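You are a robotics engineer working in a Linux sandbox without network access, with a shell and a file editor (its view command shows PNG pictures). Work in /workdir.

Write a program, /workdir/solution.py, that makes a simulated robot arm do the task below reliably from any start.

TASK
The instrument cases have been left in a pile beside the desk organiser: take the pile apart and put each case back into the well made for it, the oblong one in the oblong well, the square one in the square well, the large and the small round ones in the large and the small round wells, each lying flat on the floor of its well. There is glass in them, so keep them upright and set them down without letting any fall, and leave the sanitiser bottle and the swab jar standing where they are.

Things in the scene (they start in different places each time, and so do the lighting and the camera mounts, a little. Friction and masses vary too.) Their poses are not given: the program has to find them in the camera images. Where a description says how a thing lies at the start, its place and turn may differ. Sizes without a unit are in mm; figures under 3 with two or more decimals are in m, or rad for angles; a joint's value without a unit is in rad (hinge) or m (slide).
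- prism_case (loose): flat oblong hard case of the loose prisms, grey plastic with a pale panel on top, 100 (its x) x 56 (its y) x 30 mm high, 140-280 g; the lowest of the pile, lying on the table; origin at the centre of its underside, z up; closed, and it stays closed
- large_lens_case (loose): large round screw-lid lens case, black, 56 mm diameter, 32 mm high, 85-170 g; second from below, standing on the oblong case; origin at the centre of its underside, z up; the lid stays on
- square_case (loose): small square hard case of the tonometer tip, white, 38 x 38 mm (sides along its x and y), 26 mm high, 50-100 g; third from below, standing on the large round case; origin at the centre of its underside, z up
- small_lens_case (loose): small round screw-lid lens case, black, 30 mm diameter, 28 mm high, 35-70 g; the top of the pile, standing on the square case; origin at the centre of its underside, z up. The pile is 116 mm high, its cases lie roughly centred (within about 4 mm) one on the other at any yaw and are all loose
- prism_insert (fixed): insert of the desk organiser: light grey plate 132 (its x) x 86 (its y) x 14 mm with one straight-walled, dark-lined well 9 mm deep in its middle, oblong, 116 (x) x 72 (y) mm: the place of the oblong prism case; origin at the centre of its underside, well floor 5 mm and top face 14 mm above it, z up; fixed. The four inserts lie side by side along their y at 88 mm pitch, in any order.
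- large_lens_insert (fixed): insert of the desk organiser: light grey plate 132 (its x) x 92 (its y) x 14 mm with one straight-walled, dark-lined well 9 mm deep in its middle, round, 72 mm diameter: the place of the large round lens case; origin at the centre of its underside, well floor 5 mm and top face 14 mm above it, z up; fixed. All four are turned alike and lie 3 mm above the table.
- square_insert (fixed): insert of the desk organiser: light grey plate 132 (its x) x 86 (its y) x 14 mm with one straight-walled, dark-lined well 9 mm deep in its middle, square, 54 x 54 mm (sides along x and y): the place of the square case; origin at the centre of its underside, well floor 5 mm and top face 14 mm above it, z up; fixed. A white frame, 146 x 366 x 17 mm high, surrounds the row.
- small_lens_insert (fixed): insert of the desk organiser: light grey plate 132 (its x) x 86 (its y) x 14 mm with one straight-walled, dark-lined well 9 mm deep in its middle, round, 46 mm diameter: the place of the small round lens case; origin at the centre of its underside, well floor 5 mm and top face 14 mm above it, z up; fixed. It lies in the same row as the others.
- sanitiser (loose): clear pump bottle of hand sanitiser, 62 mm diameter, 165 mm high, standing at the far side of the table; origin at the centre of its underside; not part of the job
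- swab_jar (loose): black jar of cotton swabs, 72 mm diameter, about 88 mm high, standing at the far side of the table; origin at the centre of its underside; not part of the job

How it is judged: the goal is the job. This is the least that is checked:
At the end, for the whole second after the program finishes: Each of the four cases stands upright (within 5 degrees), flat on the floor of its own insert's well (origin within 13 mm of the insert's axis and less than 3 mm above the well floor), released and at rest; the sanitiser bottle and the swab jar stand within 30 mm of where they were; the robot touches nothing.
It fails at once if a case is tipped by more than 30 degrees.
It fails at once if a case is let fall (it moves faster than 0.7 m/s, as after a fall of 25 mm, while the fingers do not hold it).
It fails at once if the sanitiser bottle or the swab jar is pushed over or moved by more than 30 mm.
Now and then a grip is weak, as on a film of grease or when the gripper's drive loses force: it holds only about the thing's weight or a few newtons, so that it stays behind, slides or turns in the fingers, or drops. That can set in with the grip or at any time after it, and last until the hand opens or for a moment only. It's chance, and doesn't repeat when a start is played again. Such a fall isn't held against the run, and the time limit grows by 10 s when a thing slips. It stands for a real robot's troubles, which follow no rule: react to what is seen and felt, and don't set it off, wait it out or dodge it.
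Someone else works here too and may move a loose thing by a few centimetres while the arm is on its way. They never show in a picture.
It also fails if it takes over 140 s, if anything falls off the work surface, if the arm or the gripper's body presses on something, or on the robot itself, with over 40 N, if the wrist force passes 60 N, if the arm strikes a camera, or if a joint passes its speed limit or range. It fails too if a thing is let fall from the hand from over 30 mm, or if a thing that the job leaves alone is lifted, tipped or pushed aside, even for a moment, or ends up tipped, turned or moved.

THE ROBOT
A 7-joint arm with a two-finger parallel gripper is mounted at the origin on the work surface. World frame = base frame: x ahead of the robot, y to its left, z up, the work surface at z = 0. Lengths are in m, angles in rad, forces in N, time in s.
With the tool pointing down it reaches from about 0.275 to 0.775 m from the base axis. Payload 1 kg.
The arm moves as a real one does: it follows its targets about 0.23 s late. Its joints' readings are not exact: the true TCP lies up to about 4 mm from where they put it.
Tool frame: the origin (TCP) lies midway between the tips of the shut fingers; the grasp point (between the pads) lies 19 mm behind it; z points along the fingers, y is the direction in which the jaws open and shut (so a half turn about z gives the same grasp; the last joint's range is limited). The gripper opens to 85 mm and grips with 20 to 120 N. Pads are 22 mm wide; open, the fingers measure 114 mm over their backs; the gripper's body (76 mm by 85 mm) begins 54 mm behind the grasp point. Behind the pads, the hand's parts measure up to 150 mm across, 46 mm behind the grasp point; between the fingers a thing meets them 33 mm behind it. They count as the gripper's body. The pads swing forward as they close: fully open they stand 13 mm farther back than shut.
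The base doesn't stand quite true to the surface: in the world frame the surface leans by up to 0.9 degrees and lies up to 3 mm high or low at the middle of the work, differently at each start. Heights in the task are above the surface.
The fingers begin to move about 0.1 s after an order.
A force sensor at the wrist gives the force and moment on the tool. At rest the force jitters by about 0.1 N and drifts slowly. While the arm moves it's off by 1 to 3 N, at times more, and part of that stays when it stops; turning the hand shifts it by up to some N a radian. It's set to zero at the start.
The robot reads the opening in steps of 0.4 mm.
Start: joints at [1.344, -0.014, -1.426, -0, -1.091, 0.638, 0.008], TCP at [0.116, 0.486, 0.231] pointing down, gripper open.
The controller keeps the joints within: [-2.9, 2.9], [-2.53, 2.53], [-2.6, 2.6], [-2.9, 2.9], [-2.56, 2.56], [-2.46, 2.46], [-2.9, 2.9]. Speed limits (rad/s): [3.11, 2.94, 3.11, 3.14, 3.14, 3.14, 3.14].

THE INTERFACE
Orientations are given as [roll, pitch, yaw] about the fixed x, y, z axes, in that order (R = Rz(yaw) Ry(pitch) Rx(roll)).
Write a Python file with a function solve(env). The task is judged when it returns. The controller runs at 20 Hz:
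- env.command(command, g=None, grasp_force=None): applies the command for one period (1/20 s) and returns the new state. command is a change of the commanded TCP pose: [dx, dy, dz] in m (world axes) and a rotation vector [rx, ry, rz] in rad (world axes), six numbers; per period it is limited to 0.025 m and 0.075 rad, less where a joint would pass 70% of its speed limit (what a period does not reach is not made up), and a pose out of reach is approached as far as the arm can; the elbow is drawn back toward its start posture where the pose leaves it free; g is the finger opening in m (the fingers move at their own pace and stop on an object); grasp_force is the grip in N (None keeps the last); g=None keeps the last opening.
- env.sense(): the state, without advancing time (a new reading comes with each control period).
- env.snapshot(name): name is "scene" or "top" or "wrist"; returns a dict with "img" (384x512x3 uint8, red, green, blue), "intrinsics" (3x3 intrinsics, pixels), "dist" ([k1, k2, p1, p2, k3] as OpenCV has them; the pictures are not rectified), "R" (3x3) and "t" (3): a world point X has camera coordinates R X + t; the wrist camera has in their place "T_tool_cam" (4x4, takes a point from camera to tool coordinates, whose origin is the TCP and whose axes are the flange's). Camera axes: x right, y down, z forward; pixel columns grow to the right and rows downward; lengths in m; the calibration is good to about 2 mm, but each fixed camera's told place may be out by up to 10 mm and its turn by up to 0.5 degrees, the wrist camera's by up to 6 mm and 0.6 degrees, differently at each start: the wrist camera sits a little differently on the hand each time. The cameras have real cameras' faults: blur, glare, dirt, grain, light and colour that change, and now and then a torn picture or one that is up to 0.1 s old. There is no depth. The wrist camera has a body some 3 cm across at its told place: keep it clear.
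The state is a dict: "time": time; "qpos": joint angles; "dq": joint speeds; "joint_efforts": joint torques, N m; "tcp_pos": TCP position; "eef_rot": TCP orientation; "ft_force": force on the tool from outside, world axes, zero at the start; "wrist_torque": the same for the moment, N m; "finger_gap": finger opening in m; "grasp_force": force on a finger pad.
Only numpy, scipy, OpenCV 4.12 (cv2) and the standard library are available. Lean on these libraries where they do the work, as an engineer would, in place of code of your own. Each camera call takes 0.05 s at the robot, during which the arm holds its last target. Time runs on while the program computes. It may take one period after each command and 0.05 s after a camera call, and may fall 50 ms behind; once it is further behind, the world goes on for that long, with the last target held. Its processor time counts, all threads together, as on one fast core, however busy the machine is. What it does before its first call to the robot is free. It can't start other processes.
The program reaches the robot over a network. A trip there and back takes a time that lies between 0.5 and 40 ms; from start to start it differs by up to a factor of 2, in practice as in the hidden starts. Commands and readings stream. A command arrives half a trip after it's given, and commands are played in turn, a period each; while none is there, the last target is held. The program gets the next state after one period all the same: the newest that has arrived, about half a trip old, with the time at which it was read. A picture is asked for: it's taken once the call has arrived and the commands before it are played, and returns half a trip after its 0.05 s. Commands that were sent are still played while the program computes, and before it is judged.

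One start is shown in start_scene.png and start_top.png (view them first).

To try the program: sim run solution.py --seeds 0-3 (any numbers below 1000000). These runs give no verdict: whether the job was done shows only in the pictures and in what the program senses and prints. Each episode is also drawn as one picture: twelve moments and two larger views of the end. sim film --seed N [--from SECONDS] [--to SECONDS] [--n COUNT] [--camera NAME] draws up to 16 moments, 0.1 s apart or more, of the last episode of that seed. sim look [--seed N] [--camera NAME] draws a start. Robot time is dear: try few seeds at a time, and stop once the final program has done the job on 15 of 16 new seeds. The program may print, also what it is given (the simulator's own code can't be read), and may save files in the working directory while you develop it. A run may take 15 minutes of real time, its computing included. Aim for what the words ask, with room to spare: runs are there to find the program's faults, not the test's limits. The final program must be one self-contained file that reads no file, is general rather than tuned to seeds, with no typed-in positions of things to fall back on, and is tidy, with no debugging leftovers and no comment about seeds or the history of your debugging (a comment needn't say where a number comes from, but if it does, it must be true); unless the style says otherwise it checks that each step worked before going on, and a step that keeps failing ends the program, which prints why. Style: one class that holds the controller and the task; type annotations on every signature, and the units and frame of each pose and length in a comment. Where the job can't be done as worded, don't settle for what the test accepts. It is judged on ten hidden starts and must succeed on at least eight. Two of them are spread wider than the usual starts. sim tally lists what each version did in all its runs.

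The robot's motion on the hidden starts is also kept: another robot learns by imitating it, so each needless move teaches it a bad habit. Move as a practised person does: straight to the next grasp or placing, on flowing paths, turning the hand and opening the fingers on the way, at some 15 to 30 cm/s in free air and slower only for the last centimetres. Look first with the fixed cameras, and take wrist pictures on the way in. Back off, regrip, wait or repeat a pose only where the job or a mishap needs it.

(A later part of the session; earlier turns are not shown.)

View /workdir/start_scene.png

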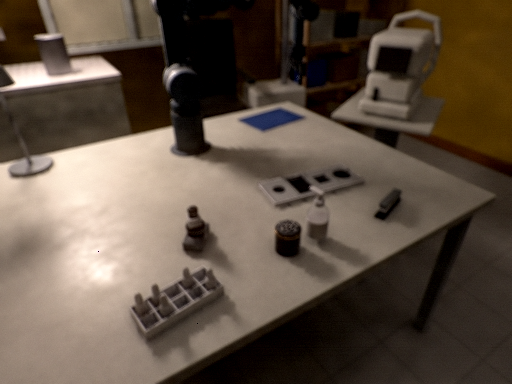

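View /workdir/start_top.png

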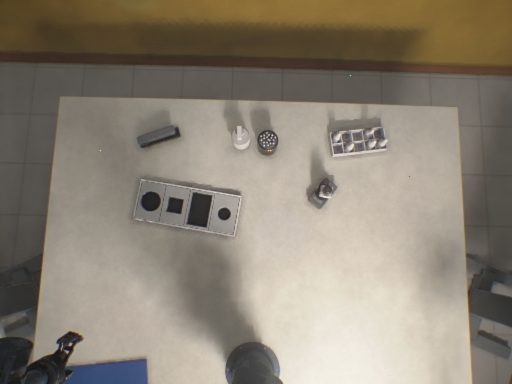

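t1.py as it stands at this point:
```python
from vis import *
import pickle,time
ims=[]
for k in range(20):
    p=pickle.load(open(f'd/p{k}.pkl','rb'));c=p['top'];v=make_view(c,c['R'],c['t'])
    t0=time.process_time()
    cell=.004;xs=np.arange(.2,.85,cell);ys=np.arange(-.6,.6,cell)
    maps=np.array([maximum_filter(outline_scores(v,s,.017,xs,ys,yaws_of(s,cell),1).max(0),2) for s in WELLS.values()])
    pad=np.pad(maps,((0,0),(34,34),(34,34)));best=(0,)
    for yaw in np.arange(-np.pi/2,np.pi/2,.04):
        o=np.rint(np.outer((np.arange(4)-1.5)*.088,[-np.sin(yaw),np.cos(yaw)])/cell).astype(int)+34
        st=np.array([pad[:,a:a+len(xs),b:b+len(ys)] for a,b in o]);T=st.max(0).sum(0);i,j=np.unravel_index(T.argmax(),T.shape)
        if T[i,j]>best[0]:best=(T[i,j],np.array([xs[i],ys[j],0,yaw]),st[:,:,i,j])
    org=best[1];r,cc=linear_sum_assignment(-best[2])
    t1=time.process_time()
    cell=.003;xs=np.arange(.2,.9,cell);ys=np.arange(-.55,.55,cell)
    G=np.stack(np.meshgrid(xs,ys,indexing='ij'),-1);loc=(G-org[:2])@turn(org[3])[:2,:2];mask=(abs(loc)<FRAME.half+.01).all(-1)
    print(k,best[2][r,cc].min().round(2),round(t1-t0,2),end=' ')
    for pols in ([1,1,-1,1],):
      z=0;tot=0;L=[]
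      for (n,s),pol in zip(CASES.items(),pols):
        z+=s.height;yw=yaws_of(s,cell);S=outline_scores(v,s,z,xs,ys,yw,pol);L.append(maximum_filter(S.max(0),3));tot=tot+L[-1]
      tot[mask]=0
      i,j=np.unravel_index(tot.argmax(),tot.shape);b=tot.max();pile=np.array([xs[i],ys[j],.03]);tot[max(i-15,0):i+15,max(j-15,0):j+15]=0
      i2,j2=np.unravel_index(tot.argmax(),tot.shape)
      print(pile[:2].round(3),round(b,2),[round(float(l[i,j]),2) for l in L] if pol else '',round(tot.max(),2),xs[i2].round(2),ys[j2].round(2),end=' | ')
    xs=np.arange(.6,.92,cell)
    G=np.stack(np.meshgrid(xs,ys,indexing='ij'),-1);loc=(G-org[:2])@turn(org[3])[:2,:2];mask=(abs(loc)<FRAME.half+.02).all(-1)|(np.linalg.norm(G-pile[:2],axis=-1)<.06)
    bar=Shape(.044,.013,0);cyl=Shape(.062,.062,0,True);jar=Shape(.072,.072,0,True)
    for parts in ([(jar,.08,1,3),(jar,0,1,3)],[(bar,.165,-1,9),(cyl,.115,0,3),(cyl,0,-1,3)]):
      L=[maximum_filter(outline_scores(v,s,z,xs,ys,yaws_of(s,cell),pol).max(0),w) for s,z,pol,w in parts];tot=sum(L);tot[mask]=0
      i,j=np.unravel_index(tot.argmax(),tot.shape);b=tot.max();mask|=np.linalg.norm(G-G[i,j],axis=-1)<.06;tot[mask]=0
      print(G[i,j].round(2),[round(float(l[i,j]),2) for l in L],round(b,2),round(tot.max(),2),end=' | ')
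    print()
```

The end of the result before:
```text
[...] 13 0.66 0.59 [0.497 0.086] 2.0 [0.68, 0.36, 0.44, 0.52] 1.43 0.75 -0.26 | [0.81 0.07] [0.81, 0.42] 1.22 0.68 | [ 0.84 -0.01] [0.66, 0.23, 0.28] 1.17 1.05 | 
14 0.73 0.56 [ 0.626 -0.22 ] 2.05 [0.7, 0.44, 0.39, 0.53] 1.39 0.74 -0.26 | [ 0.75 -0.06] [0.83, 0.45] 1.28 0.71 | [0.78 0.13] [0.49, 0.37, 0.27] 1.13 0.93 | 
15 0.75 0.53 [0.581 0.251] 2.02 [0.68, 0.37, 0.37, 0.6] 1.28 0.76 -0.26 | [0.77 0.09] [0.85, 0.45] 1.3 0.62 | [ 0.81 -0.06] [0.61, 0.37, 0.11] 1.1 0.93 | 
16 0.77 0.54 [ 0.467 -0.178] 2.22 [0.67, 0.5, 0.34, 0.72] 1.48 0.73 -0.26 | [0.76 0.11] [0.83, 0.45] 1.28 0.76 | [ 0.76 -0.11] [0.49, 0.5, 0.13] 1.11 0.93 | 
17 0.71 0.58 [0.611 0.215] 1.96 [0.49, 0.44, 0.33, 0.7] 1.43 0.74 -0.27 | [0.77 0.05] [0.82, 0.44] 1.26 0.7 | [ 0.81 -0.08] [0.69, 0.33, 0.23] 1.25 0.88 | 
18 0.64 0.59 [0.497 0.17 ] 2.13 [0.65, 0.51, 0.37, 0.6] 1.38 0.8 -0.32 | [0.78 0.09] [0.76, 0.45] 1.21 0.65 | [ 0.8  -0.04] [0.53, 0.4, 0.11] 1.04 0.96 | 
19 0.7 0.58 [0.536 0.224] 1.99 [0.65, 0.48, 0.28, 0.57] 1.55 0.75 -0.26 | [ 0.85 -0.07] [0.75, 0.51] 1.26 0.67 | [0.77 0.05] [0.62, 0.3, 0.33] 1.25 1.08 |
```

```bash
cd /workdir; cat > part1.py <<'E'
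"""Take the pile of instrument cases apart and put each case into its well in the desk organiser.

The overhead camera gives the layout. On each way in, the wrist camera measures the case or the well
by fitting its edges, and each case is set down by touch.

Lengths are in m, angles in rad, forces in N and times in s. Unless a comment says otherwise, points are in
the world (base) frame, and a pose is [x, y, z, yaw] in that frame: of a thing, the centre of its underside;
of the hand, the TCP with the tool pointing down, yaw being the heading of the tool's x axis.
"""
from __future__ import annotations

from types import SimpleNamespace
from typing import Any, Callable

import cv2
import numpy as np
from scipy.ndimage import maximum_filter
from scipy.optimize import linear_sum_assignment
from scipy.spatial.transform import Rotation

Array = np.ndarray
Shape = SimpleNamespace  # an upright box or cylinder, see box() and cylinder()
View = SimpleNamespace  # a picture with its camera's calibration, see make_view()
Solid = tuple[Shape, Array]  # a shape and its pose
Edges = tuple[Array, Array]  # points on edges (n x 3, m) and the edges' directions there (n x 3, unit)


def box(length: float, width: float, height: float, tone: int = 0) -> Shape:
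    """Sizes in m along the shape's own x, y, z. Tone: -1 darker than its surroundings, 1 paler, 0 either."""
    return Shape(half=np.array([length, width]) / 2, height=height, tone=tone, round=False,
                 symmetry=np.pi / 2 if length == width else np.pi)


def cylinder(diameter: float, height: float, tone: int = 0) -> Shape:
    """Sizes in m; tone as for box()."""
    return Shape(half=np.array([diameter, diameter]) / 2, height=height, tone=tone, round=True, symmetry=0.0)


# The things; sizes in m. The cases are listed from the bottom of the pile to its top.
CASES = {"oblong": box(0.100, 0.056, 0.030, -1), "large round": cylinder(0.056, 0.032, -1),
         "square": box(0.038, 0.038, 0.026, 1), "small round": cylinder(0.030, 0.028, -1)}
WELL_DEPTH = 0.009
WELLS = {"oblong": box(0.116, 0.072, WELL_DEPTH, -1), "large round": cylinder(0.072, WELL_DEPTH, -1),
         "square": box(0.054, 0.054, WELL_DEPTH, -1), "small round": cylinder(0.046, WELL_DEPTH, -1)}
ORGANISER = box(0.146, 0.366, 0.017)
WELL_FLOOR = ORGANISER.height - WELL_DEPTH  # m above the table
SLOTS = 0.088 * (np.arange(4) - 1.5)  # m, the wells' places along the organiser's y
JAR = cylinder(0.072, 0.088, -1)
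BOTTLE = cylinder(0.062, 0.165)
BOTTLE_SHOULDER = 0.115  # m above the table
PUMP_HEAD = box(0.044, 0.013, 0.0, 1)

# The hand; sizes in m along the tool's x, y, z.
MAX_OPENING = 0.085
PAD = box(0.022, 0.007, 0.0375)
FINGER = box(0.026, 0.016, 0.045)
KNUCKLES = box(0.040, 0.150, 0.100)
FINGER_LINK, FINGER_PIVOT = 0.0575, 0.0055  # m, radius and sideways offset of the arc on which a pad swings


# ---------------------------------------------------------------------------------------------- geometry

def turn(yaw: float) -> Array:
    """Matrix of a rotation about z."""
    cos, sin = np.cos(yaw), np.sin(yaw)
    return np.array([[cos, -sin, 0.0], [sin, cos, 0.0], [0.0, 0.0, 1.0]])


def wrap(angle: float, period: float = 2 * np.pi) -> float:
    """The angle nearest to zero that differs from the given one by whole periods."""
    return (angle + period / 2) % period - period / 2


def shifted(pose: Array, x: float = 0.0, y: float = 0.0, z: float = 0.0) -> Array:
    """The pose moved along its own axes (m)."""
    return pose + np.append(turn(pose[3]) @ [x, y, z], 0.0)


def tip_setback(opening: float) -> float:
    """How far (m) the finger tips stand behind the TCP at an opening (m)."""
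    return float(np.sqrt(FINGER_LINK ** 2 - FINGER_PIVOT ** 2)
                 - np.sqrt(FINGER_LINK ** 2 - (opening / 2 - FINGER_PIVOT) ** 2))


def footprint_distance(solid: Solid, points: Array) -> Array:
    """Horizontal distance (m) of points (... x 2 or more) from the solid's footprint, negative inside it."""
    shape, pose = solid
    local = (points[..., :2] - pose[:2]) @ turn(pose[3])[:2, :2]
    if shape.round:
        return np.hypot(local[..., 0], local[..., 1]) - shape.half[0]
    return np.maximum(np.abs(local[..., 0]) - shape.half[0], np.abs(local[..., 1]) - shape.half[1])


def outline(shape: Shape, spacing: float) -> tuple[Array, Array]:
    """Points about `spacing` (m) apart round the underside and their outward normals, in the shape's frame."""
    if shape.round:
        angles = np.linspace(0, 2 * np.pi, int(2 * np.pi * shape.half[0] / spacing), endpoint=False)
        normals = np.c_[np.cos(angles), np.sin(angles), np.zeros_like(angles)]
        return shape.half[0] * normals, normals
    points, normals = [], []
    for side in range(4):
        normal, along, _ = turn(side * np.pi / 2).T
        reach, length = shape.half[side % 2], 2 * shape.half[1 - side % 2]
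        count = max(int(length / spacing), 1)
        points.append(reach * normal + np.outer(((np.arange(count) + 0.5) / count - 0.5) * length, along))
        normals.append(np.tile(normal, (count, 1)))
    return np.vstack(points), np.vstack(normals)


# ------------------------------------------------------------------------------------------------ vision

def make_view(shot: dict[str, Any], rotation: Array, eye: Array) -> View:
    """A snapshot taken from `eye` (m); `rotation` takes world directions to camera directions."""
    grey = cv2.cvtColor(shot["img"], cv2.COLOR_RGB2GRAY).astype(np.float32)
    return View(grey=grey, intrinsics=shot["intrinsics"], dist=shot["dist"], rotation=rotation, eye=eye)


def project(view: View, points: Array) -> Array:
    """Pixels (... x 2) of points (... x 3, m). Written out because cv2.projectPoints is slow on whole grids."""
    camera = (points - view.eye) @ view.rotation.T
    depth = np.maximum(camera[..., 2], 1e-3)
    x, y = camera[..., 0] / depth, camera[..., 1] / depth
    if view.dist.any():
        k1, k2, p1, p2, k3 = view.dist
        r2 = x * x + y * y
        radial = 1 + r2 * (k1 + r2 * (k2 + r2 * k3))
        x, y = (x * radial + 2 * p1 * x * y + p2 * (r2 + 2 * x * x),
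                y * radial + 2 * p2 * x * y + p1 * (r2 + 2 * y * y))
    (fx, _, cx), (_, fy, cy), _ = view.intrinsics
    return np.stack([fx * x + cx, fy * y + cy], axis=-1)


def sample(view: View, pixels: Array) -> Array:
    """Grey values at pixels (rows x columns x 2)."""
    return cv2.remap(view.grey, pixels.astype(np.float32), None, cv2.INTER_LINEAR, borderMode=cv2.BORDER_REPLICATE)


def in_sight(view: View, points: Array, blockers: list[Solid]) -> Array:
    """Which points (n x 3, m) lie in the picture and behind none of the blockers."""
    pixels = project(view, points)
    seen = np.all((pixels > 6) & (pixels < np.array(view.grey.shape[::-1]) - 7), axis=1)
    rays = view.eye - points
    for shape, pose in blockers:
        heights = pose[2] + shape.height * np.linspace(0, 1, 5)[:, None]
        share = (heights - points[:, 2]) / rays[:, 2]
        inside = footprint_distance((shape, pose), points + share[..., None] * rays) < 0.0015
        seen &= ~np.any(inside & (share > -1e-3) & (share < 1), axis=0)
    return seen


def make_grid(low: Array, high: Array, cell: float) -> Array:
    """Places (rows x columns x 2, m) `cell` apart between two corners; x grows with the row, y with the column."""
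    return np.stack(np.meshgrid(*(np.arange(a, b, cell) for a, b in zip(low, high)), indexing="ij"), axis=-1)


def best_cell(scores: Array) -> tuple[int, ...]:
    """Index of the highest score."""
    return np.unravel_index(np.argmax(scores), scores.shape)


def match_outline(view: View, shape: Shape, height: float, grid: Array) -> tuple[Array, Array]:
    """For each place of the grid: how well (0 to 1) the outline at z = `height` (m) fits, and at which yaw."""
    cell = grid[1, 0, 0] - grid[0, 0, 0]
    border = int(np.hypot(*shape.half) / cell) + 2
    wide = make_grid(grid[0, 0] - border * cell, grid[-1, -1] + (border + 0.5) * cell, cell)
    plan = sample(view, project(view, np.dstack([wide, np.full(wide.shape[:2], height)])))
    slope_x, slope_y = np.gradient(cv2.GaussianBlur(np.log(plan + 20), (0, 0), 0.7))
    slope = np.hypot(slope_x, slope_y) + 1e-9
    strength = slope / np.hypot(cv2.dilate(slope, np.ones((3, 3))), 3 * np.median(slope[::3, ::3]) + 0.015)
    directions = 24
    responses = []
    for angle in np.linspace(0, 2 * np.pi, directions, endpoint=False):
        agreement = cv2.addWeighted(slope_x, np.cos(angle), slope_y, np.sin(angle), 0) / slope
        if shape.tone:
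            agreement = np.maximum(-shape.tone * agreement, 0)
        responses.append(strength * np.square(np.square(agreement)))

    points, normals = outline(shape, max(1.5 * cell, shape.half.sum() / 16))
    yaws = np.linspace(0, shape.symmetry, int(shape.symmetry * shape.half.max() / cell / 1.8) + 1, endpoint=False)
    rows, columns = grid.shape[:2]
    scores = np.zeros((len(yaws), rows, columns), np.float32)
    for score, yaw in zip(scores, yaws):
        cells = np.rint((points @ turn(yaw).T)[:, :2] / cell).astype(int) + border
        bins = np.rint((np.arctan2(normals[:, 1], normals[:, 0]) + yaw) * directions / (2 * np.pi)).astype(int)
        for (row, column), direction in zip(cells.tolist(), (bins % directions).tolist()):
            score += responses[direction][row:row + rows, column:column + columns]
    return scores.max(axis=0) / len(points), yaws[scores.argmax(axis=0)]


def match_stack(view: View, names: list[str], base: float, grid: Array,
                allowed: Array | bool = True) -> tuple[dict[str, Array], float]:
    """Rough poses and mean score of cases stacked in the given order on a surface at z = `base` (m)."""
    slack = int(round(0.005 / (grid[1, 0, 0] - grid[0, 0, 0])))  # cells by which a case may lie off centre
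    undersides = base + np.cumsum([0.0] + [CASES[name].height for name in names])
    layers = [match_outline(view, CASES[name], top, grid) for name, top in zip(names, undersides[1:])]
    total = allowed * np.mean([maximum_filter(scores, 2 * slack + 1) + 0.1 * scores for scores, _ in layers], axis=0)
    window = tuple(slice(max(index - slack, 0), index + slack + 1) for index in best_cell(total))
    poses = {}
    for name, underside, (scores, yaws) in zip(names, undersides, layers):
        cell = best_cell(scores[window])
        poses[name] = np.array([*grid[window][cell], underside, yaws[window][cell]])
    return poses, float(total.max() / 1.1)


def match_organiser(view: View, grid: Array) -> tuple[Array, dict[str, float], float]:
    """Rough pose of the organiser, each well's place (m) along its y, and the worst well's score."""
    cell = grid[1, 0, 0] - grid[0, 0, 0]
    rows, columns = grid.shape[:2]
    border = int(SLOTS[-1] / cell) + 1
    wells = np.array([np.pad(maximum_filter(match_outline(view, well, ORGANISER.height, grid)[0], 2), border)
                      for well in WELLS.values()])
    candidates = []
    for yaw in np.arange(-np.pi / 2, np.pi / 2, 0.04):
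        offsets = np.rint(np.outer(SLOTS, turn(yaw)[:2, 1]) / cell).astype(int) + border
        by_slot = np.array([wells[:, row:row + rows, column:column + columns] for row, column in offsets])
        row, column = best_cell(by_slot.max(axis=0).sum(axis=0))
        table = by_slot[:, :, row, column].T
        kinds, slots = linear_sum_assignment(table, maximize=True)
        candidates.append((table[kinds, slots], np.array([*grid[row, column], 0.0, yaw]), slots))
    scores, pose, slots = max(candidates, key=lambda candidate: candidate[0].sum())
    return pose, dict(zip(WELLS, SLOTS[slots])), float(scores.min())


def match_parts(view: View, parts: list[tuple[Shape, float, int]], grid: Array, allowed: Array) -> Array:
    """Pose of a thing on the table made of outlines, each with its height (m) and the cells it may be off by."""
    total = sum(maximum_filter(match_outline(view, shape, height, grid)[0], 2 * slack + 1)
                for shape, height, slack in parts)
    return np.array([*grid[best_cell(total * allowed)], 0.0, 0.0])


def solid_edges(view: View, solid: Solid, blockers: list[Solid], hollow: bool = False) -> Edges:
    """The top and bottom edges that the camera can see of a case, or of a well if `hollow`."""
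    shape, pose = solid
    points, normals = (part @ turn(pose[3]).T for part in outline(shape, 0.006 if hollow else 0.003))
    points += pose[:3]
    rays = view.eye - points
    facing = np.sum(normals * rays, axis=1) / rays[:, 2]
    wall_shows = facing < -0.3 if hollow else facing > 0.1
    points = np.vstack([points + [0, 0, shape.height], points[wall_shows]])
    tangents = np.cross([0, 0, 1], np.vstack([normals, normals[wall_shows]]))
    seen = in_sight(view, points, blockers)
    return points[seen], tangents[seen]


def pad_edges(opening: float) -> Edges:
    """The pads' edges that the wrist camera sees against the background, in the tool frame."""
    front, tip = PAD.half[0], -tip_setback(opening)
    points, tangents = [], []
    for side in (-1, 1):
        inner, outer = side * opening / 2, side * (opening / 2 + 2 * PAD.half[1])
        for start, end, count in (([front, inner, tip], [front, outer, tip], 8),
                                  ([front, inner, tip], [-front, inner, tip], 12),
                                  ([-front, inner, tip], [-front, inner, tip - 0.020], 10),
                                  ([front, outer, tip], [front, outer, tip - 0.010], 6)):
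            along = np.subtract(end, start)
            points.append(start + np.outer(np.linspace(0.15, 0.85, count), along))
            tangents.append(np.tile(along / np.linalg.norm(along), (count, 1)))
    return np.vstack(points), np.vstack(tangents)


def edge_normals(view: View, edges: Edges) -> Array:
    """Unit normals (n x 2) of the edges in the picture."""
    points, tangents = edges
    along = project(view, points + 1e-4 * tangents) - project(view, points)
    return along[:, ::-1] * [1, -1] / np.linalg.norm(along, axis=1, keepdims=True)


def rigid_motions(points: Array, centre: Array) -> Array:
    """How points (n x 3) move per unit shift along x, y, z and turn about x, y, z through `centre`: 6 x n x 3."""
    shifts = np.broadcast_to(np.eye(3)[:, None], (3, *points.shape))
    return np.concatenate([shifts, np.cross(np.eye(3)[:, None], points - centre)])


def fit_edges(view: View, edges: Edges, motions: Array, spread: Array,
              reaches: tuple[float, ...]) -> tuple[Array, Array]:
    """Lay model edges onto the picture's edges by small motions (k x n x 3) of expected size `spread` (k).

    Each round looks as far to either side as its entry in `reaches` (pixels). Returns the amount of each
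    motion and which of the points found an edge.
    """
    normals = edge_normals(view, edges)
    amounts = np.zeros(len(motions))
    index = np.arange(len(normals))
    for reach in reaches:
        points = edges[0] + np.tensordot(amounts, motions, 1)
        pixels = project(view, points)
        jacobian = np.sum((project(view, points + 1e-5 * motions) - pixels) * normals, axis=2).T / 1e-5
        steps = np.arange(-reach - 1.5, reach + 1.6, 0.5)
        across = pixels[:, None] + steps[:, None] * normals[:, None]
        sideways = 0.7 * normals[:, None, ::-1] * [1, -1]
        profile = (sample(view, across - sideways) + sample(view, across + sideways)) / 2
        contrast = np.abs(profile[:, 4:] - profile[:, :-4])
        before, middle, after = contrast[:, :-2], contrast[:, 1:-1], contrast[:, 2:]
        merit = np.sqrt(middle) * ((middle >= before) & (middle > after)) * np.exp(-np.square(steps[3:-3] / reach))
        peak = (index, merit.argmax(axis=1))
        curvature = np.minimum(before[peak] - 2 * middle[peak] + after[peak], -1e-3)
        offsets = steps[3:-3][peak[1]] + np.clip(0.25 * (before[peak] - after[peak]) / curvature, -0.25, 0.25)
        trust = (merit[peak] > 0) * middle[peak] ** 2 / (middle[peak] ** 2 + 12.0 ** 2)
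        change = np.zeros_like(amounts)
        for _ in range(4):
            weights = trust / (1 + np.square((offsets - jacobian @ change) / (0.3 * reach)))
            change = np.linalg.solve((jacobian.T * weights) @ jacobian + np.diag(spread ** -2.0),
                                     jacobian.T @ (weights * offsets) - amounts / spread ** 2)
        amounts += change
    return amounts, (trust > 0.25) & (np.abs(offsets - jacobian @ change) < 1.0)


def fit_stack(view: View, poses: dict[str, Array], blockers: list[Solid]) -> tuple[dict[str, Array], float]:
    """Refined poses of stacked cases, which share one error in height, and the share of the top one's edges found."""
    solids = [(CASES[name], pose) for name, pose in poses.items()]
    parts = [solid_edges(view, solid, solids[level + 1:] + blockers) for level, solid in enumerate(solids)]
    if len(parts[-1][0]) < 15:
        return poses, 0.0
    points, tangents = (np.vstack(arrays) for arrays in zip(*parts))
    levels = np.repeat(np.arange(len(parts)), [len(part[0]) for part in parts])
    motions = [np.tile([0.0, 0.0, 1.0], (1, len(points), 1))]
    motions += [rigid_motions(points, pose[:3])[[0, 1, 5]] * (levels == level)[:, None]
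                for level, (_, pose) in enumerate(solids)]
    spread = np.array([0.004] + [0.004, 0.004, 0.1] * len(solids))
    amounts, found = fit_edges(view, (points, tangents), np.concatenate(motions), spread, (3.0, 2.0, 1.5))
    refined = {name: pose + [x, y, amounts[0], 0.0 if CASES[name].round else yaw]
               for (name, pose), (x, y, yaw) in zip(poses.items(), amounts[1:].reshape(-1, 3))}
    return refined, float(found[levels == levels[-1]].mean())


def fit_wells(view: View, wells: list[Solid], centre: Array, blockers: list[Solid],
              reach: float) -> tuple[Array, float]:
    """The point `centre` (pose) of the organiser after fitting its wells, and the share of their edges found."""
    parts = [solid_edges(view, well, blockers, hollow=True) for well in wells]
    points, tangents = (np.vstack(arrays) for arrays in zip(*parts))
    if len(points) < 50:
        return centre, 0.0
    spread = np.array([0.02, 0.02, 0.01, 0.01, 0.01, 0.05])
    amounts, found = fit_edges(view, (points, tangents), rigid_motions(points, centre[:3]), spread,
                               (reach, reach / 2 + 1, 2.0, 1.5))
    return centre + amounts[[0, 1, 2, 5]], float(found.mean())


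def fit_mount(shot: dict[str, Any], opening: float) -> tuple[Array, float]:
    """The wrist camera's true place (m, tool frame), from where it sees the pads, and the share of edges found."""
    mount = shot["T_tool_cam"]
    view = make_view(shot, mount[:3, :3].T, mount[:3, 3])
    view.grey = shot["img"].max(axis=2).astype(np.float32)
    points, tangents = pad_edges(opening)
    normals = edge_normals(view, (points, tangents))
    shifts = np.mgrid[-8:9, -8:9, -6:7:2].reshape(3, -1).T * 0.001
    pixels = project(view, points + shifts[:, None])
    contrast = np.abs(np.log((sample(view, pixels + normals) + 20) / (sample(view, pixels - normals) + 20)))
    rough = shifts[np.argmax(np.sqrt(contrast).sum(axis=1))]
    fine, found = fit_edges(view, (points + rough, tangents), rigid_motions(points, np.zeros(3))[:3],
                            np.full(3, 0.004), (2.0, 1.5))
    return view.eye - rough - fine, float(found.mean())
E
cat > t2.py <<'E'
from part1 import *
import pickle,time
cv2.setNumThreads(1)
np.set_printoptions(precision=1,suppress=True,linewidth=200)
ims=[];D=[]
for k in range(20):
    p=pickle.load(open(f'd/p{k}.pkl','rb'));c=p['wrist'];t=time.process_time()
    eye,q=fit_mount(c,p['s']['finger_gap']);d=(eye-c['T_tool_cam'][:3,3])*1e3;D.append(d)
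    print(k,d,round(q,2),round(time.process_time()-t,3))
    v=make_view(c,c['T_tool_cam'][:3,:3].T,eye)
    im=cv2.resize(c['img'][...,::-1],None,fx=4,fy=4,interpolation=cv2.INTER_CUBIC)
    for u in project(v,pad_edges(.0855)[0]):cv2.circle(im,tuple(np.rint(u*4+1.5).astype(int)),1,(0,0,255),-1)
    ims.append(np.hstack([im[215*4:295*4,125*4:180*4],im[215*4:295*4,280*4:320*4]]))
print(np.mean(D,0),np.std(D,0))
cv2.imwrite('d/w.png',np.vstack([np.hstack(ims[i:i+4]) for i in range(0,20,4)]))
log,pics=pickle.load(open('d/q0.pkl','rb'))
for i in (0,4,7,13,19,20,22,27,30):
    n,a,c,b=pics[i];eye,q=fit_mount(c,b['finger_gap']);print(i,b['finger_gap'],(eye-c['T_tool_cam'][:3,3])*1e3,q)
E
python3 t2.py
```

View /workdir/d/w.png

```text
0 [ 3.9 -1.   3.2] 0.76 0.019
1 [-0.1  0.7 -4. ] 0.89 0.019
2 [3.6 4.7 1. ] 0.71 0.017
3 [0.4 0.7 4. ] 0.83 0.017
4 [5.1 0.1 0.2] 0.64 0.013
5 [-3.  -0.8 -2.7] 0.78 0.013
6 [ 0.3 -1.1  4.2] 0.74 0.013
7 [1.3 2.4 1.6] 0.88 0.013
8 [ 4.5  4.6 -1.7] 0.99 0.014
9 [ 5.4 -0.8 -0.8] 0.74 0.013
10 [ 1.3 -1.8  1.6] 0.79 0.013
11 [2.1 3.  1.8] 0.75 0.013
12 [-0.7  1.   4. ] 0.83 0.014
13 [ 3.9 -0.8  1.5] 0.78 0.013
14 [0.2 6.1 3.7] 0.79 0.014
15 [ 0.4 -1.9  4.5] 0.83 0.013
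16 [-2.9  1.8  4. ] 0.68 0.014
17 [3.9 1.9 4. ] 0.78 0.013
18 [3.5 0.2 6. ] 0.75 0.013
19 [1.8 4.1 1.2] 0.69 0.012
[1.7 1.1 1.9] [2.4 2.3 2.6]
0 0.0855 [ 4.  -1.   3.3] 0.7222222222222222
4 0.0855 [ 4.  -0.9  3. ] 0.75
7 0.0855 [ 3.9 -1.   3.5] 0.9166666666666666
13 0.0855 [ 4.1 -1.1  3.5] 0.7777777777777778
19 0.0855 [ 4.  -1.1  3.3] 0.9166666666666666
20 0.049875 [ 3.8 -1.1  4.3] 1.0
22 0.085125 [ 4.  -1.1  3.2] 0.9166666666666666
27 0.085125 [ 3.9 -1.1  3.2] 0.8888888888888888
30 0.085125 [ 4.  -1.1  3.3] 0.9027777777777778
```

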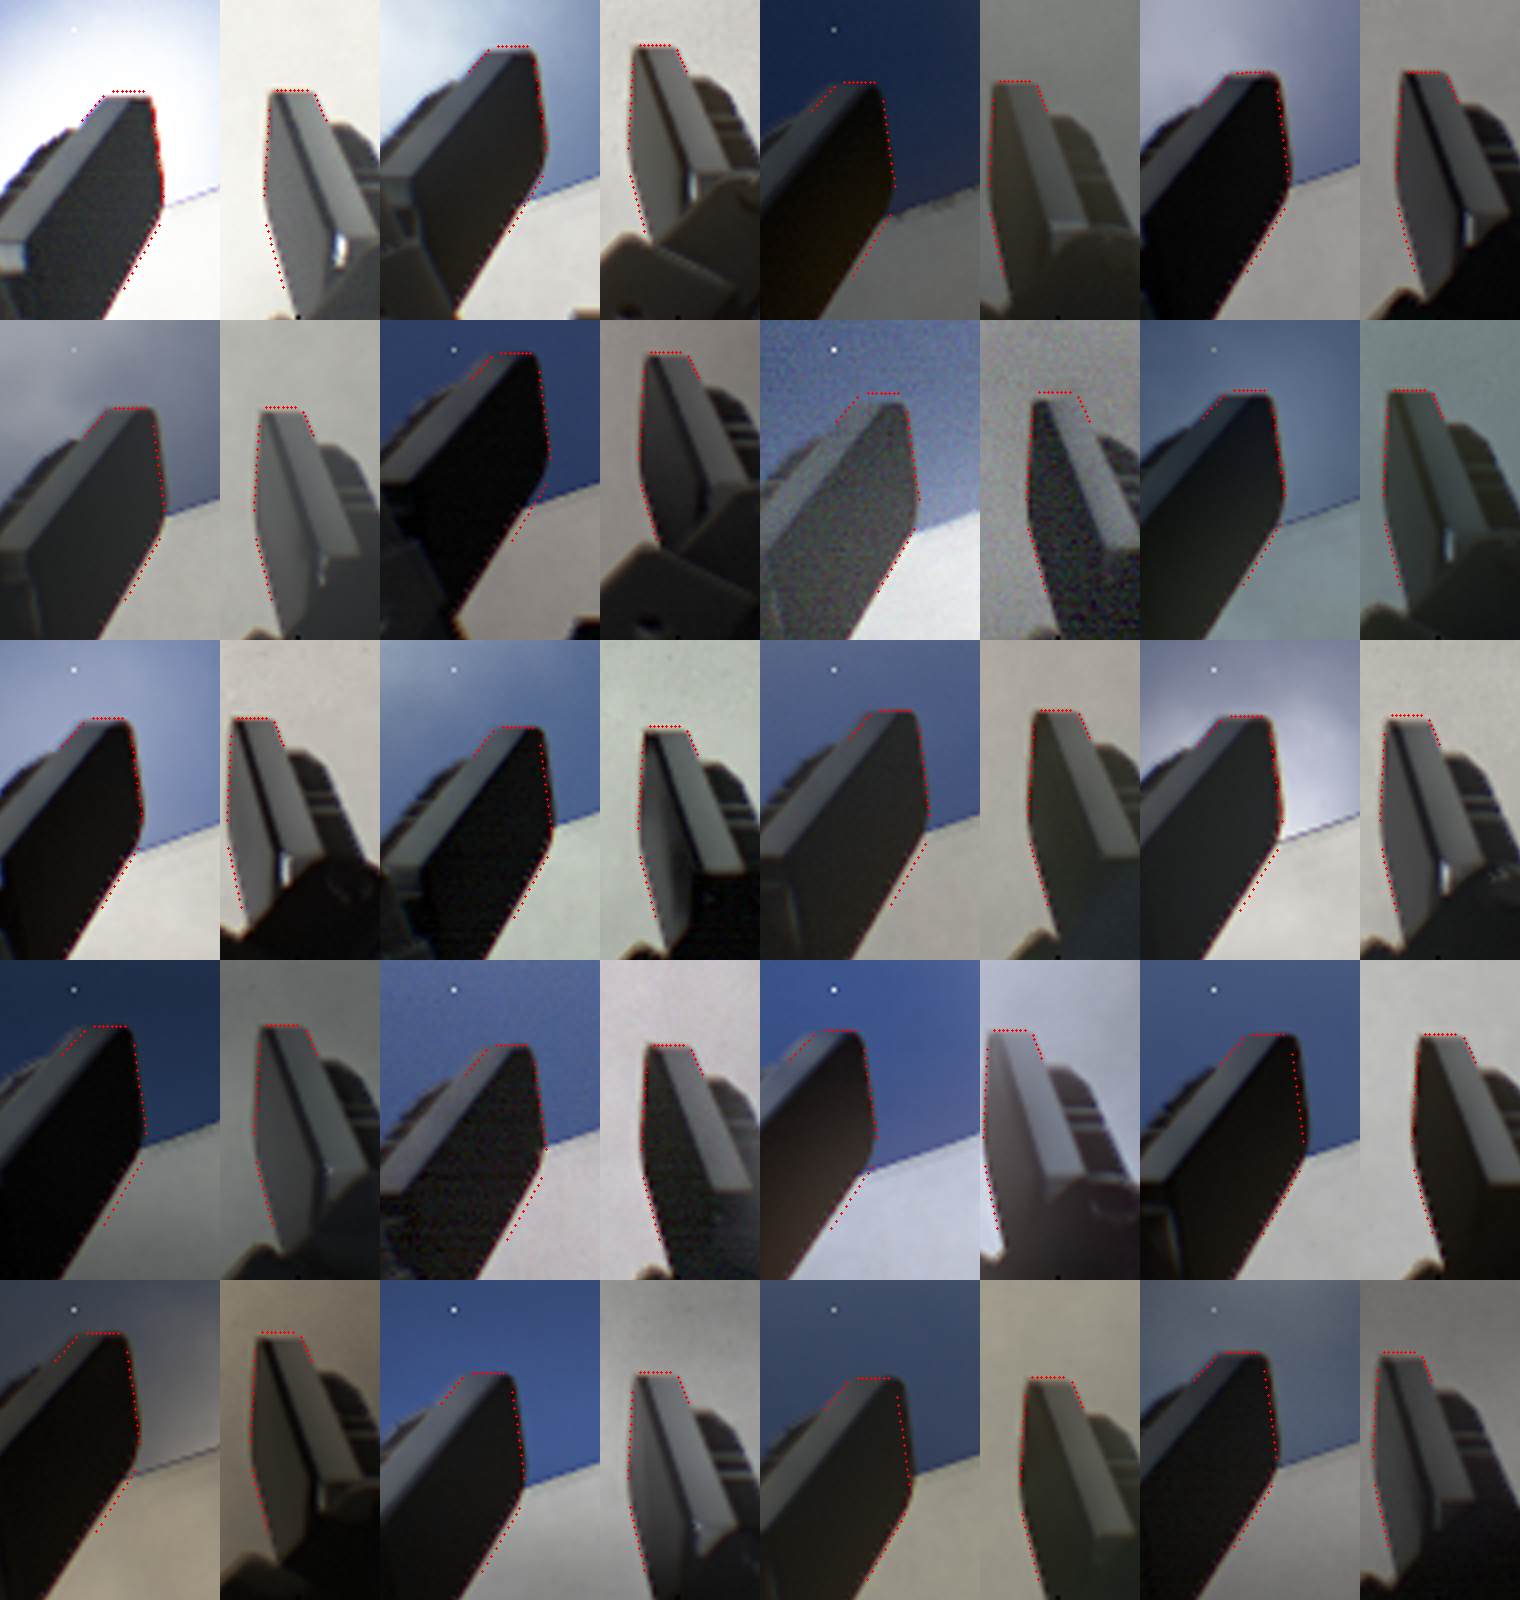

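```bash
cd /workdir; cat > t3.py <<'E'
from part1 import *
import pickle,time
from scipy.spatial.transform import Slerp
cv2.setNumThreads(1)
np.set_printoptions(precision=1,suppress=True,linewidth=200)
Rs=[]
for k in range(20):
    p=pickle.load(open(f'd/p{k}.pkl','rb'));c=p['wrist']
    eye,q=fit_mount(c,p['s']['finger_gap']);v=make_view(c,c['T_tool_cam'][:3,:3].T,eye);v.grey=c['img'].max(2).astype('f')
    e=pad_edges(.0855);n=edge_normals(v,e);st=np.arange(-3.5,3.51,.25)
    pr=sample(v,project(v,e[0])[:,None]+st[:,None]*n[:,None]);g=abs(pr[:,4:]-pr[:,:-4]);Rs.append(st[2:-2][g.argmax(1)])
print(np.median(Rs,0).reshape(2,-1));print(n.reshape(2,-1,2)[:,[0,8,20,30]])
log,pics=pickle.load(open('d/q0.pkl','rb'))
c=pics[0][2];eye,_=fit_mount(c,.0855)
c=pics[1][2];tv=make_view(c,c['R'],-c['R'].T@c['t'])
t=time.process_time();G=make_grid([.2,-.6],[.85,.6],.004);org,slots,q=match_organiser(tv,G);print(org*1e3,slots,q,time.process_time()-t)
def wells(o):return [(WELLS[n],shifted(o,0,y,WELL_FLOOR)) for n,y in slots.items()]
org,q=fit_wells(tv,wells(org),org,[],3);print(org*1e3,q)
t=time.process_time();G=make_grid([.2,-.6],[.85,.6],.003);pile,q=match_stack(tv,list(CASES),0,G,footprint_distance((ORGANISER,org),G)>.01);print({n:p*1e3 for n,p in pile.items()},q,time.process_time()-t)
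ims=[]
for name,E in(('told',pics[0][2]['T_tool_cam'][:3,3]),('cal',eye)):
  print(name)
  for i,(n,a,c,b) in enumerate(pics):
    if n!='wrist' or i<4:continue
    f=1-.05/(b['time']-a['time']);pos=a['tcp_pos']+f*(b['tcp_pos']-a['tcp_pos']);vel=(b['tcp_pos']-a['tcp_pos'])/(b['time']-a['time'])
    R=Slerp([0,1],Rotation.from_euler('xyz',[a['eef_rot'],b['eef_rot']]))(f).as_matrix()
    v=make_view(c,(R@c['T_tool_cam'][:3,:3]).T,pos+R@E)
    t=time.process_time()
    o,q=fit_wells(v,wells(org),org,[],10);o,q=fit_wells(v,wells(o),o,[],3)
    t1=time.process_time()
    cen=pile['square'][:2];P,s=match_stack(v,list(CASES),0,make_grid(cen-.06,cen+.06,.002));t2=time.process_time();P2,q2=fit_stack(v,P,[])
    print(i,vel*1e3,'org',o*1e3 if q else '',round(q,2),'pile',round(s,2),round(q2,2),*([p[[0,1,3]]*1e3 for p in P2.values()]+[P2['oblong'][2:3]*1e3] if i>6 else []),np.array([t1-t,t2-t1,time.process_time()-t2])*1e3)
    if name=='cal' and i in(11,13,19,24,27,30):
        im=cv2.resize(c['img'][...,::-1],None,fx=4,fy=4,interpolation=cv2.INTER_CUBIC);S=[(CASES[n],p) for n,p in P2.items()]
        for l,s in enumerate(S):
            for u in project(v,solid_edges(v,s,S[l+1:])[0]):cv2.circle(im,tuple(np.rint(u*4+1.5).astype(int)),1,(0,0,255),-1)
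        u,w=(project(v,P2['large round'][:3]+[0,0,.02])*4).astype(int);ims.append(im[w-250:w+250,u-250:u+250])
cv2.imwrite('d/w.png',np.vstack([np.hstack(ims[i:i+3]) for i in (0,3)]))
E
python3 t3.py
```

View /workdir/d/w.png

```text
[[ 0.2  0.2  0.4  0.5  0.2  0.2  0.2  0.2  0.4  0.5  0.5  0.5  0.2  0.5  0.5  0.5  0.4  0.4  0.4 -0.1 -1.  -1.2 -1.2 -1.2 -1.2 -1.2 -1.1 -1.2 -1.1 -1.  -0.1 -0.2 -0.5 -0.4 -0.4 -0.5]
 [-0.5 -0.5 -0.6 -0.5 -0.5 -0.5 -0.5 -0.5 -0.2 -0.2  0.   0.   0.  -0.2 -0.2 -0.4 -0.2 -0.2 -0.2  0.   0.5  0.5  0.5  0.5  0.4  0.5  0.5  0.5  0.5  0.5  0.   0.   0.   0.2  0.   0.2]]
[[[ 0.   1. ]
  [ 1.  -0.1]
  [ 0.8  0.5]
  [ 0.7  0.7]]

 [[-0.  -1. ]
  [ 1.   0. ]
  [ 1.  -0.2]
  [ 0.9 -0.4]]]
[ 632.   116.     0.  -210.8] {'oblong': np.float64(-0.044), 'large round': np.float64(-0.132), 'square': np.float64(0.044), 'small round': np.float64(0.132)} 0.7363535761833191 0.14180809300000008
[ 629.2  112.9   -0.8 -202. ] 1.0
{'oblong': array([ 530. , -246. ,    0. , 3036.9]), 'large round': array([ 533., -246.,   30.,    0.]), 'square': array([ 533., -246.,   62., 1309.]), 'small round': array([ 533., -249.,   88.,    0.])} 0.5532475709915161 0.1776367590000003
told
4 [ 332.4 -265.7    3.9] org [ 619.7  102.    -1.6 -214. ] 0.64 pile 0.23 0.0 [ 8.8 22.7  1.2]
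5 [ 219.8 -182.4   -1.1] org [ 618.6  107.     0.1 -206.1] 0.67 pile 0.35 0.0 [ 5.8 23.3  1.8]
6 [ 36.6 -30.4  -3.5] org [ 617.1  109.2    2.9 -198. ] 0.95 pile 0.41 0.72 [ 8.9 22.9  4.1]
7 [ 0.6 -0.7 -0.2] org [ 617.3  109.1    3.2 -197.9] 0.96 pile 0.41 0.74 [ 521.  -249.  3053.2] [ 526.9 -240.6    0. ] [ 526.4 -245.3 1248.8] [ 527.4 -242.1    0. ] [-0.7] [ 8.2 21.8  5.2]
8 [-0.2 -0.  -2.5] org [ 622.9  108.     3.2 -162.4] 0.6 pile 0.25 0.0 [ 577. -214.    0.] [ 569. -210.    0.] [ 569. -210.    0.] [ 577. -212.    0.] [0.] [ 9.5 23.4  1.7]
9 [-19.4 -92.4   4.3] org [ 617.4  109.     2.8 -198.6] 0.88 pile 0.44 0.5 [ 520.7 -250.8 3104.6] [ 526.8 -244.7    0. ] [ 526.1 -250.2 1231.5] [ 523.9 -251.9    0. ] [-0.6] [ 8.9 21.6  5.3]
10 [ -55.2 -296.9   -7. ] org [ 617.5  109.6    4.4 -199.2] 0.78 pile 0.45 0.62 [ 518.7 -259.4 3059. ] [ 524.2 -255.1    0. ] [ 525.4 -253.8 1136.8] [ 523.5 -258.3    0. ] [-1.9] [ 8.6 22.4  5.6]
11 [ -73.1 -262.4  -10.9] org [ 617.6  111.3    3.4 -195.5] 0.79 pile 0.47 0.6 [ 520.  -248.7 3035.4] [ 521.8 -251.     0. ] [ 528.7 -251.1 1435. ] [ 522.1 -252.5    0. ] [-5.1] [ 8.9 24.1  5.3]
12 [ -9.5 -51.   -4. ] org [ 617.8  110.3    5.9 -198.2] 0.96 pile 0.53 0.88 [ 520.5 -250.4 3039.1] [ 520.6 -249.4    0. ] [ 527.5 -253.8 1295.6] [ 522.2 -253.3    0. ] [-3.2] [ 6.7 21.6  4.2]
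13 [-0.1 -0.9 -0.1] org [ 617.7  110.     6.  -197.4] 0.97 pile 0.54 0.83 [ 520.1 -250.4 3036.9] [ 521.  -249.8    0. ] [ 527.2 -254.1 1291.7] [ 522.1 -253.3    0. ] [-4.] [ 4.7 22.3  5.2]
14 [ 1.1 -0.6 -0.4] org [ 617.8  109.9    6.1 -197.6] 0.97 pile 0.55 0.78 [ 520.1 -250.4 3038.3] [ 520.7 -249.6    0. ] [ 527.2 -254.2 1301.7] [ 521.7 -253.3    0. ] [-3.7] [ 8.1 23.1  4.2]
15 [  2.9  -1.2 -49. ] org [ 617.4  110.1    5.2 -197.7] 0.94 pile 0.55 0.73 [ 520.1 -250.4 3038.1] [ 520.8 -249.4    0. ] [ 527.4 -254.2 1282.3] [ 521.4 -253.8    0. ] [-3.5] [ 7.1 21.7  4.6]
16 [  4.   -1.9 -75.3] org [ 617.6  109.9    4.8 -195.8] 0.91 pile 0.51 0.73 [ 520.2 -250.6 3035.6] [ 521.1 -249.7    0. ] [ 527.4 -254.4 1304.8] [ 522.9 -253.4    0. ] [-5.4] [ 7.5 24.   5.2]
17 [  3.4  -1.6 -64.6] org [ 618.   109.5    5.3 -198.8] 0.98 pile 0.51 0.67 [ 520.  -250.8 3035. ] [ 521.2 -250.     0. ] [ 528.3 -254.7 1288. ] [ 522.7 -253.9    0. ] [-2.9] [ 5.7 13.3  3. ]
18 [  2.   -0.9 -24.1] org [ 618.4  108.6    6.3 -200.8] 0.95 pile 0.52 0.81 [ 520.1 -250.9 3037.7] [ 521.9 -250.2    0. ] [ 528.7 -254.9 1284.2] [ 523.2 -253.7    0. ] [-2.3] [ 4.2 13.3  3. ]
19 [ 0.1  0.  -0.5] org [ 619.   108.4    6.3 -205.3] 0.97 pile 0.51 0.76 [ 520.  -250.9 3036.2] [ 521.3 -250.1    0. ] [ 528.7 -254.9 1283.4] [ 523.  -253.7    0. ] [-2.3] [ 4.  12.7  2.9]
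20 [ 0.1 -0.1 -0.2] org [ 618.7  108.2    6.6 -202.7] 0.99 pile 0.5 0.81 [ 520.  -250.9 3035.6] [ 521.8 -250.3    0. ] [ 528.8 -254.9 1286.5] [ 523.2 -253.9    0. ] [-2.] [ 4.  13.8  3.1]
21 [-0.2  0.  -0. ] org [ 618.8  108.1    6.7 -203.4] 0.96 pile 0.48 0.76 [ 520.  -250.9 3036.5] [ 522.6 -250.3    0. ] [ 528.7 -254.9 1285.7] [ 523.1 -253.9    0. ] [-2.6] [ 4.3 13.5  3. ]
22 [-0.1 -0.  -0. ] org [ 619.1  108.1    6.7 -205.3] 0.96 pile 0.51 0.81 [ 520.  -250.9 3036. ] [ 522.4 -250.3    0. ] [ 528.8 -254.9 1290.2] [ 523.1 -253.7    0. ] [-2.2] [ 4.  13.3  3.1]
23 [ 0.1 -0.1  0.1] org [ 617.   109.3    6.  -199.1] 0.96 pile 0.5 0.81 [ 520.1 -251.1 3040.5] [ 521.5 -250.4    0. ] [ 528.8 -255.  1291.5] [ 523.1 -254.     0. ] [-2.2] [ 4.  13.2  3. ]
24 [-0.1  0.  -0. ] org [ 616.6  110.1    3.1 -205.1] 0.73 pile 0.49 0.83 [ 520.4 -252.1 3041.6] [ 521.3 -251.9    0. ] [ 529.  -254.  1309.5] [ 523.5 -255.     0. ] [-2.4] [ 3.8 13.1  3.2]
25 [ 0.1 -0.1  0. ] org  0.0 pile 0.47 0.69 [ 522.2 -249.4 3087.7] [ 522.3 -253.9    0. ] [ 528.1 -252.2 1282.3] [ 524.2 -256.7    0. ] [-3.8] [ 1.4 13.7  3.3]
26 [-0.   0.1 -0. ] org  0.0 pile 0.51 0.74 [ 522.9 -255.5 3032.5] [ 525.  -254.9    0. ] [ 527.6 -251.3 1249.9] [ 525.5 -257.1    0. ] [-4.2] [ 1.3 12.9  3.2]
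27 [ 0.2 -0.1  0.3] org  0.0 pile 0.5 0.74 [ 523.7 -250.8 3043.6] [ 524.6 -254.9    0. ] [ 528.  -251.3 1279.8] [ 525.9 -256.7    0. ] [-3.4] [ 1.3 13.4  3.3]
30 [-0.1 -0.  -0.1] org [ 636.   128.2  -16.3 -287. ] 0.24 pile 0.52 0.76 [ 523.1 -251.5 3037. ] [ 526.2 -244.4    0. ] [ 525.4 -254.2 1251. ] [ 524.4 -250.5    0. ] [-2.5] [ 4.8 13.2  3. ]
cal
4 [ 332.4 -265.7    3.9] org [ 622.2  105.2   -4.7 -213.9] 0.64 pile 0.23 0.0 [ 5.3 13.2  1.1]
5 [ 219.8 -182.4   -1.1] org [ 622.2  108.8   -3.2 -206.2] 0.67 pile 0.35 0.0 [ 5.4 13.6  1.1]
6 [ 36.6 -30.4  -3.5] org [ 621.   110.3   -0.4 -198. ] 0.95 pile 0.41 0.69 [ 5.2 13.1  3.2]
7 [ 0.6 -0.7 -0.2] org [ 621.3  110.2   -0.  -197.9] 0.96 pile 0.41 0.71 [ 526.9 -244.5 3020.9] [ 532.1 -236.9    0. ] [ 531.5 -241.1 1250.9] [ 533.  -237.4    0. ] [-1.1] [ 5.2 13.4  3.1]
8 [-0.2 -0.  -2.5] org [ 621.9  109.6    0.4 -199.1] 0.98 pile 0.24 0.0 [ 581.  -210.  3070.2] [ 581. -206.    0.] [ 575. -206.    0.] [ 583. -206.    0.] [0.] [ 5.5 12.9  1.1]
9 [-19.4 -92.4   4.3] org [ 621.3  110.    -0.5 -198.3] 0.87 pile 0.44 0.53 [ 526.4 -245.3 3055.5] [ 531.5 -241.3    0. ] [ 530.4 -246.3 1287.3] [ 529.3 -248.3    0. ] [-1.5] [ 5.3 13.3  3.3]
10 [ -55.2 -296.9   -7. ] org [ 621.5  110.7    1.2 -199.3] 0.78 pile 0.46 0.64 [ 524.5 -256.2 3063. ] [ 529.4 -251.7    0. ] [ 531.1 -249.8 1154.2] [ 529.  -254.5    0. ] [-1.8] [ 5.2 12.8  3.4]
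11 [ -73.1 -262.4  -10.9] org [ 621.6  112.3    0.1 -195.6] 0.78 pile 0.45 0.53 [ 530.7 -244.3 3121.9] [ 527.  -247.9    0. ] [ 534.4 -245.4 1259.1] [ 530.3 -247.4    0. ] [1.9] [ 5.2 13.7  3.3]
12 [ -9.5 -51.   -4. ] org [ 621.8  111.3    2.7 -198.2] 0.96 pile 0.52 0.85 [ 524.6 -249.3 3038. ] [ 525.  -248.4    0. ] [ 531.7 -252.7 1318.3] [ 528.1 -252.1    0. ] [-5.5] [ 8.3 23.4  4.2]
13 [-0.1 -0.9 -0.1] org [ 621.7  111.     2.8 -197.4] 0.97 pile 0.53 0.83 [ 524.3 -249.4 3034.4] [ 525.2 -248.9    0. ] [ 531.4 -253.2 1299.5] [ 526.7 -252.4    0. ] [-6.2] [ 7.2 20.9  3.3]
14 [ 1.1 -0.6 -0.4] org [ 621.7  111.     2.8 -197.5] 0.97 pile 0.53 0.78 [ 524.3 -249.4 3034.9] [ 524.8 -248.3    0. ] [ 531.5 -253.2 1307.4] [ 526.4 -252.4    0. ] [-5.8] [ 8.4 23.5  5.1]
15 [  2.9  -1.2 -49. ] org [ 621.4  111.2    2.  -197.8] 0.95 pile 0.53 0.83 [ 524.2 -249.4 3037.7] [ 525.9 -248.8    0. ] [ 531.5 -253.2 1282.3] [ 526.2 -252.2    0. ] [-6.2] [ 6.5 21.5  3.2]
16 [  4.   -1.9 -75.3] org [ 621.6  110.9    1.5 -195.8] 0.91 pile 0.51 0.66 [ 527.  -250.  3037.2] [ 525.9 -249.3    0. ] [ 532.5 -253.2 1262. ] [ 533.9 -251.2    0. ] [-4.3] [ 5.9 23.4  5.2]
17 [  3.4  -1.6 -64.6] org [ 622.   110.5    2.  -199. ] 0.98 pile 0.5 0.74 [ 524.1 -249.8 3034.5] [ 525.2 -249.1    0. ] [ 532.4 -253.7 1288.1] [ 526.9 -253.     0. ] [-5.6] [ 8.3 24.4  3. ]
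18 [  2.   -0.9 -24.1] org [ 622.3  109.7    3.1 -200.8] 0.95 pile 0.49 0.81 [ 524.1 -249.9 3036.4] [ 525.7 -249.2    0. ] [ 532.8 -253.9 1284.7] [ 527.5 -252.7    0. ] [-4.8] [ 4.1 13.3  3. ]
19 [ 0.1  0.  -0.5] org [ 623.   109.5    3.1 -205.2] 0.97 pile 0.49 0.74 [ 524.1 -249.9 3035.6] [ 525.4 -249.2    0. ] [ 532.8 -253.9 1283.5] [ 527.2 -252.8    0. ] [-5.] [ 3.9 13.7  3.2]
20 [ 0.1 -0.1 -0.2] org [ 622.7  109.2    3.4 -202.6] 0.99 pile 0.49 0.81 [ 524.1 -249.9 3034.2] [ 525.8 -249.4    0. ] [ 533.  -253.9 1286.3] [ 527.5 -252.9    0. ] [-4.6] [ 4.3 14.1  3.2]
21 [-0.2  0.  -0. ] org [ 622.7  109.2    3.5 -203.1] 0.96 pile 0.46 0.71 [ 524.  -249.9 3035.9] [ 525.9 -249.3    0. ] [ 532.8 -253.9 1288.9] [ 529.4 -253.6    0. ] [-5.3] [ 4.3 17.3  5.4]
22 [-0.1 -0.  -0. ] org [ 623.   109.1    3.4 -204.8] 0.96 pile 0.49 0.83 [ 524.1 -249.9 3035.6] [ 526.1 -249.2    0. ] [ 532.9 -253.9 1287.1] [ 527.6 -252.9    0. ] [-4.8] [ 7.1 24.3  4.9]
23 [ 0.1 -0.1  0.1] org [ 621.   110.5    2.7 -199.6] 0.97 pile 0.5 0.76 [ 524.  -249.9 3040.3] [ 525.6 -249.2    0. ] [ 532.8 -253.8 1293.4] [ 527.1 -252.9    0. ] [-5.1] [ 6.3 21.1  4.9]
24 [-0.1  0.  -0. ] org [ 619.8  112.8   -0.3 -205.4] 0.73 pile 0.49 0.86 [ 523.7 -249.4 3042.1] [ 524.8 -249.4    0. ] [ 532.3 -251.4 1308.8] [ 527.  -252.3    0. ] [-5.] [ 4.  20.6  5. ]
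25 [ 0.1 -0.1  0. ] org  0.0 pile 0.47 0.69 [ 523.8 -245.2 3096.5] [ 523.8 -249.3    0. ] [ 529.2 -247.7 1283.7] [ 526.1 -251.9    0. ] [-4.9] [ 2.  22.3  5.1]
26 [-0.   0.1 -0. ] org  0.0 pile 0.5 0.76 [ 523.2 -245.8 3064.3] [ 524.8 -250.4    0. ] [ 527.7 -246.7 1276.9] [ 525.7 -252.     0. ] [-5.] [ 2.  21.   6.1]
27 [ 0.2 -0.1  0.3] org  0.0 pile 0.49 0.76 [ 523.7 -241.5 3032.6] [ 524.1 -250.8    0. ] [ 527.5 -247.  1281.1] [ 525.5 -252.3    0. ] [-6.1] [ 2.  23.4  5.1]
30 [-0.1 -0.  -0.1] org [ 620.6  109.5    0.9 -183.6] 0.3 pile 0.51 0.76 [ 525.  -255.3 3037.1] [ 528.1 -248.3    0. ] [ 527.2 -258.1 1253.3] [ 526.3 -254.3    0. ] [-5.3] [ 7.3 21.3  3.2]
```

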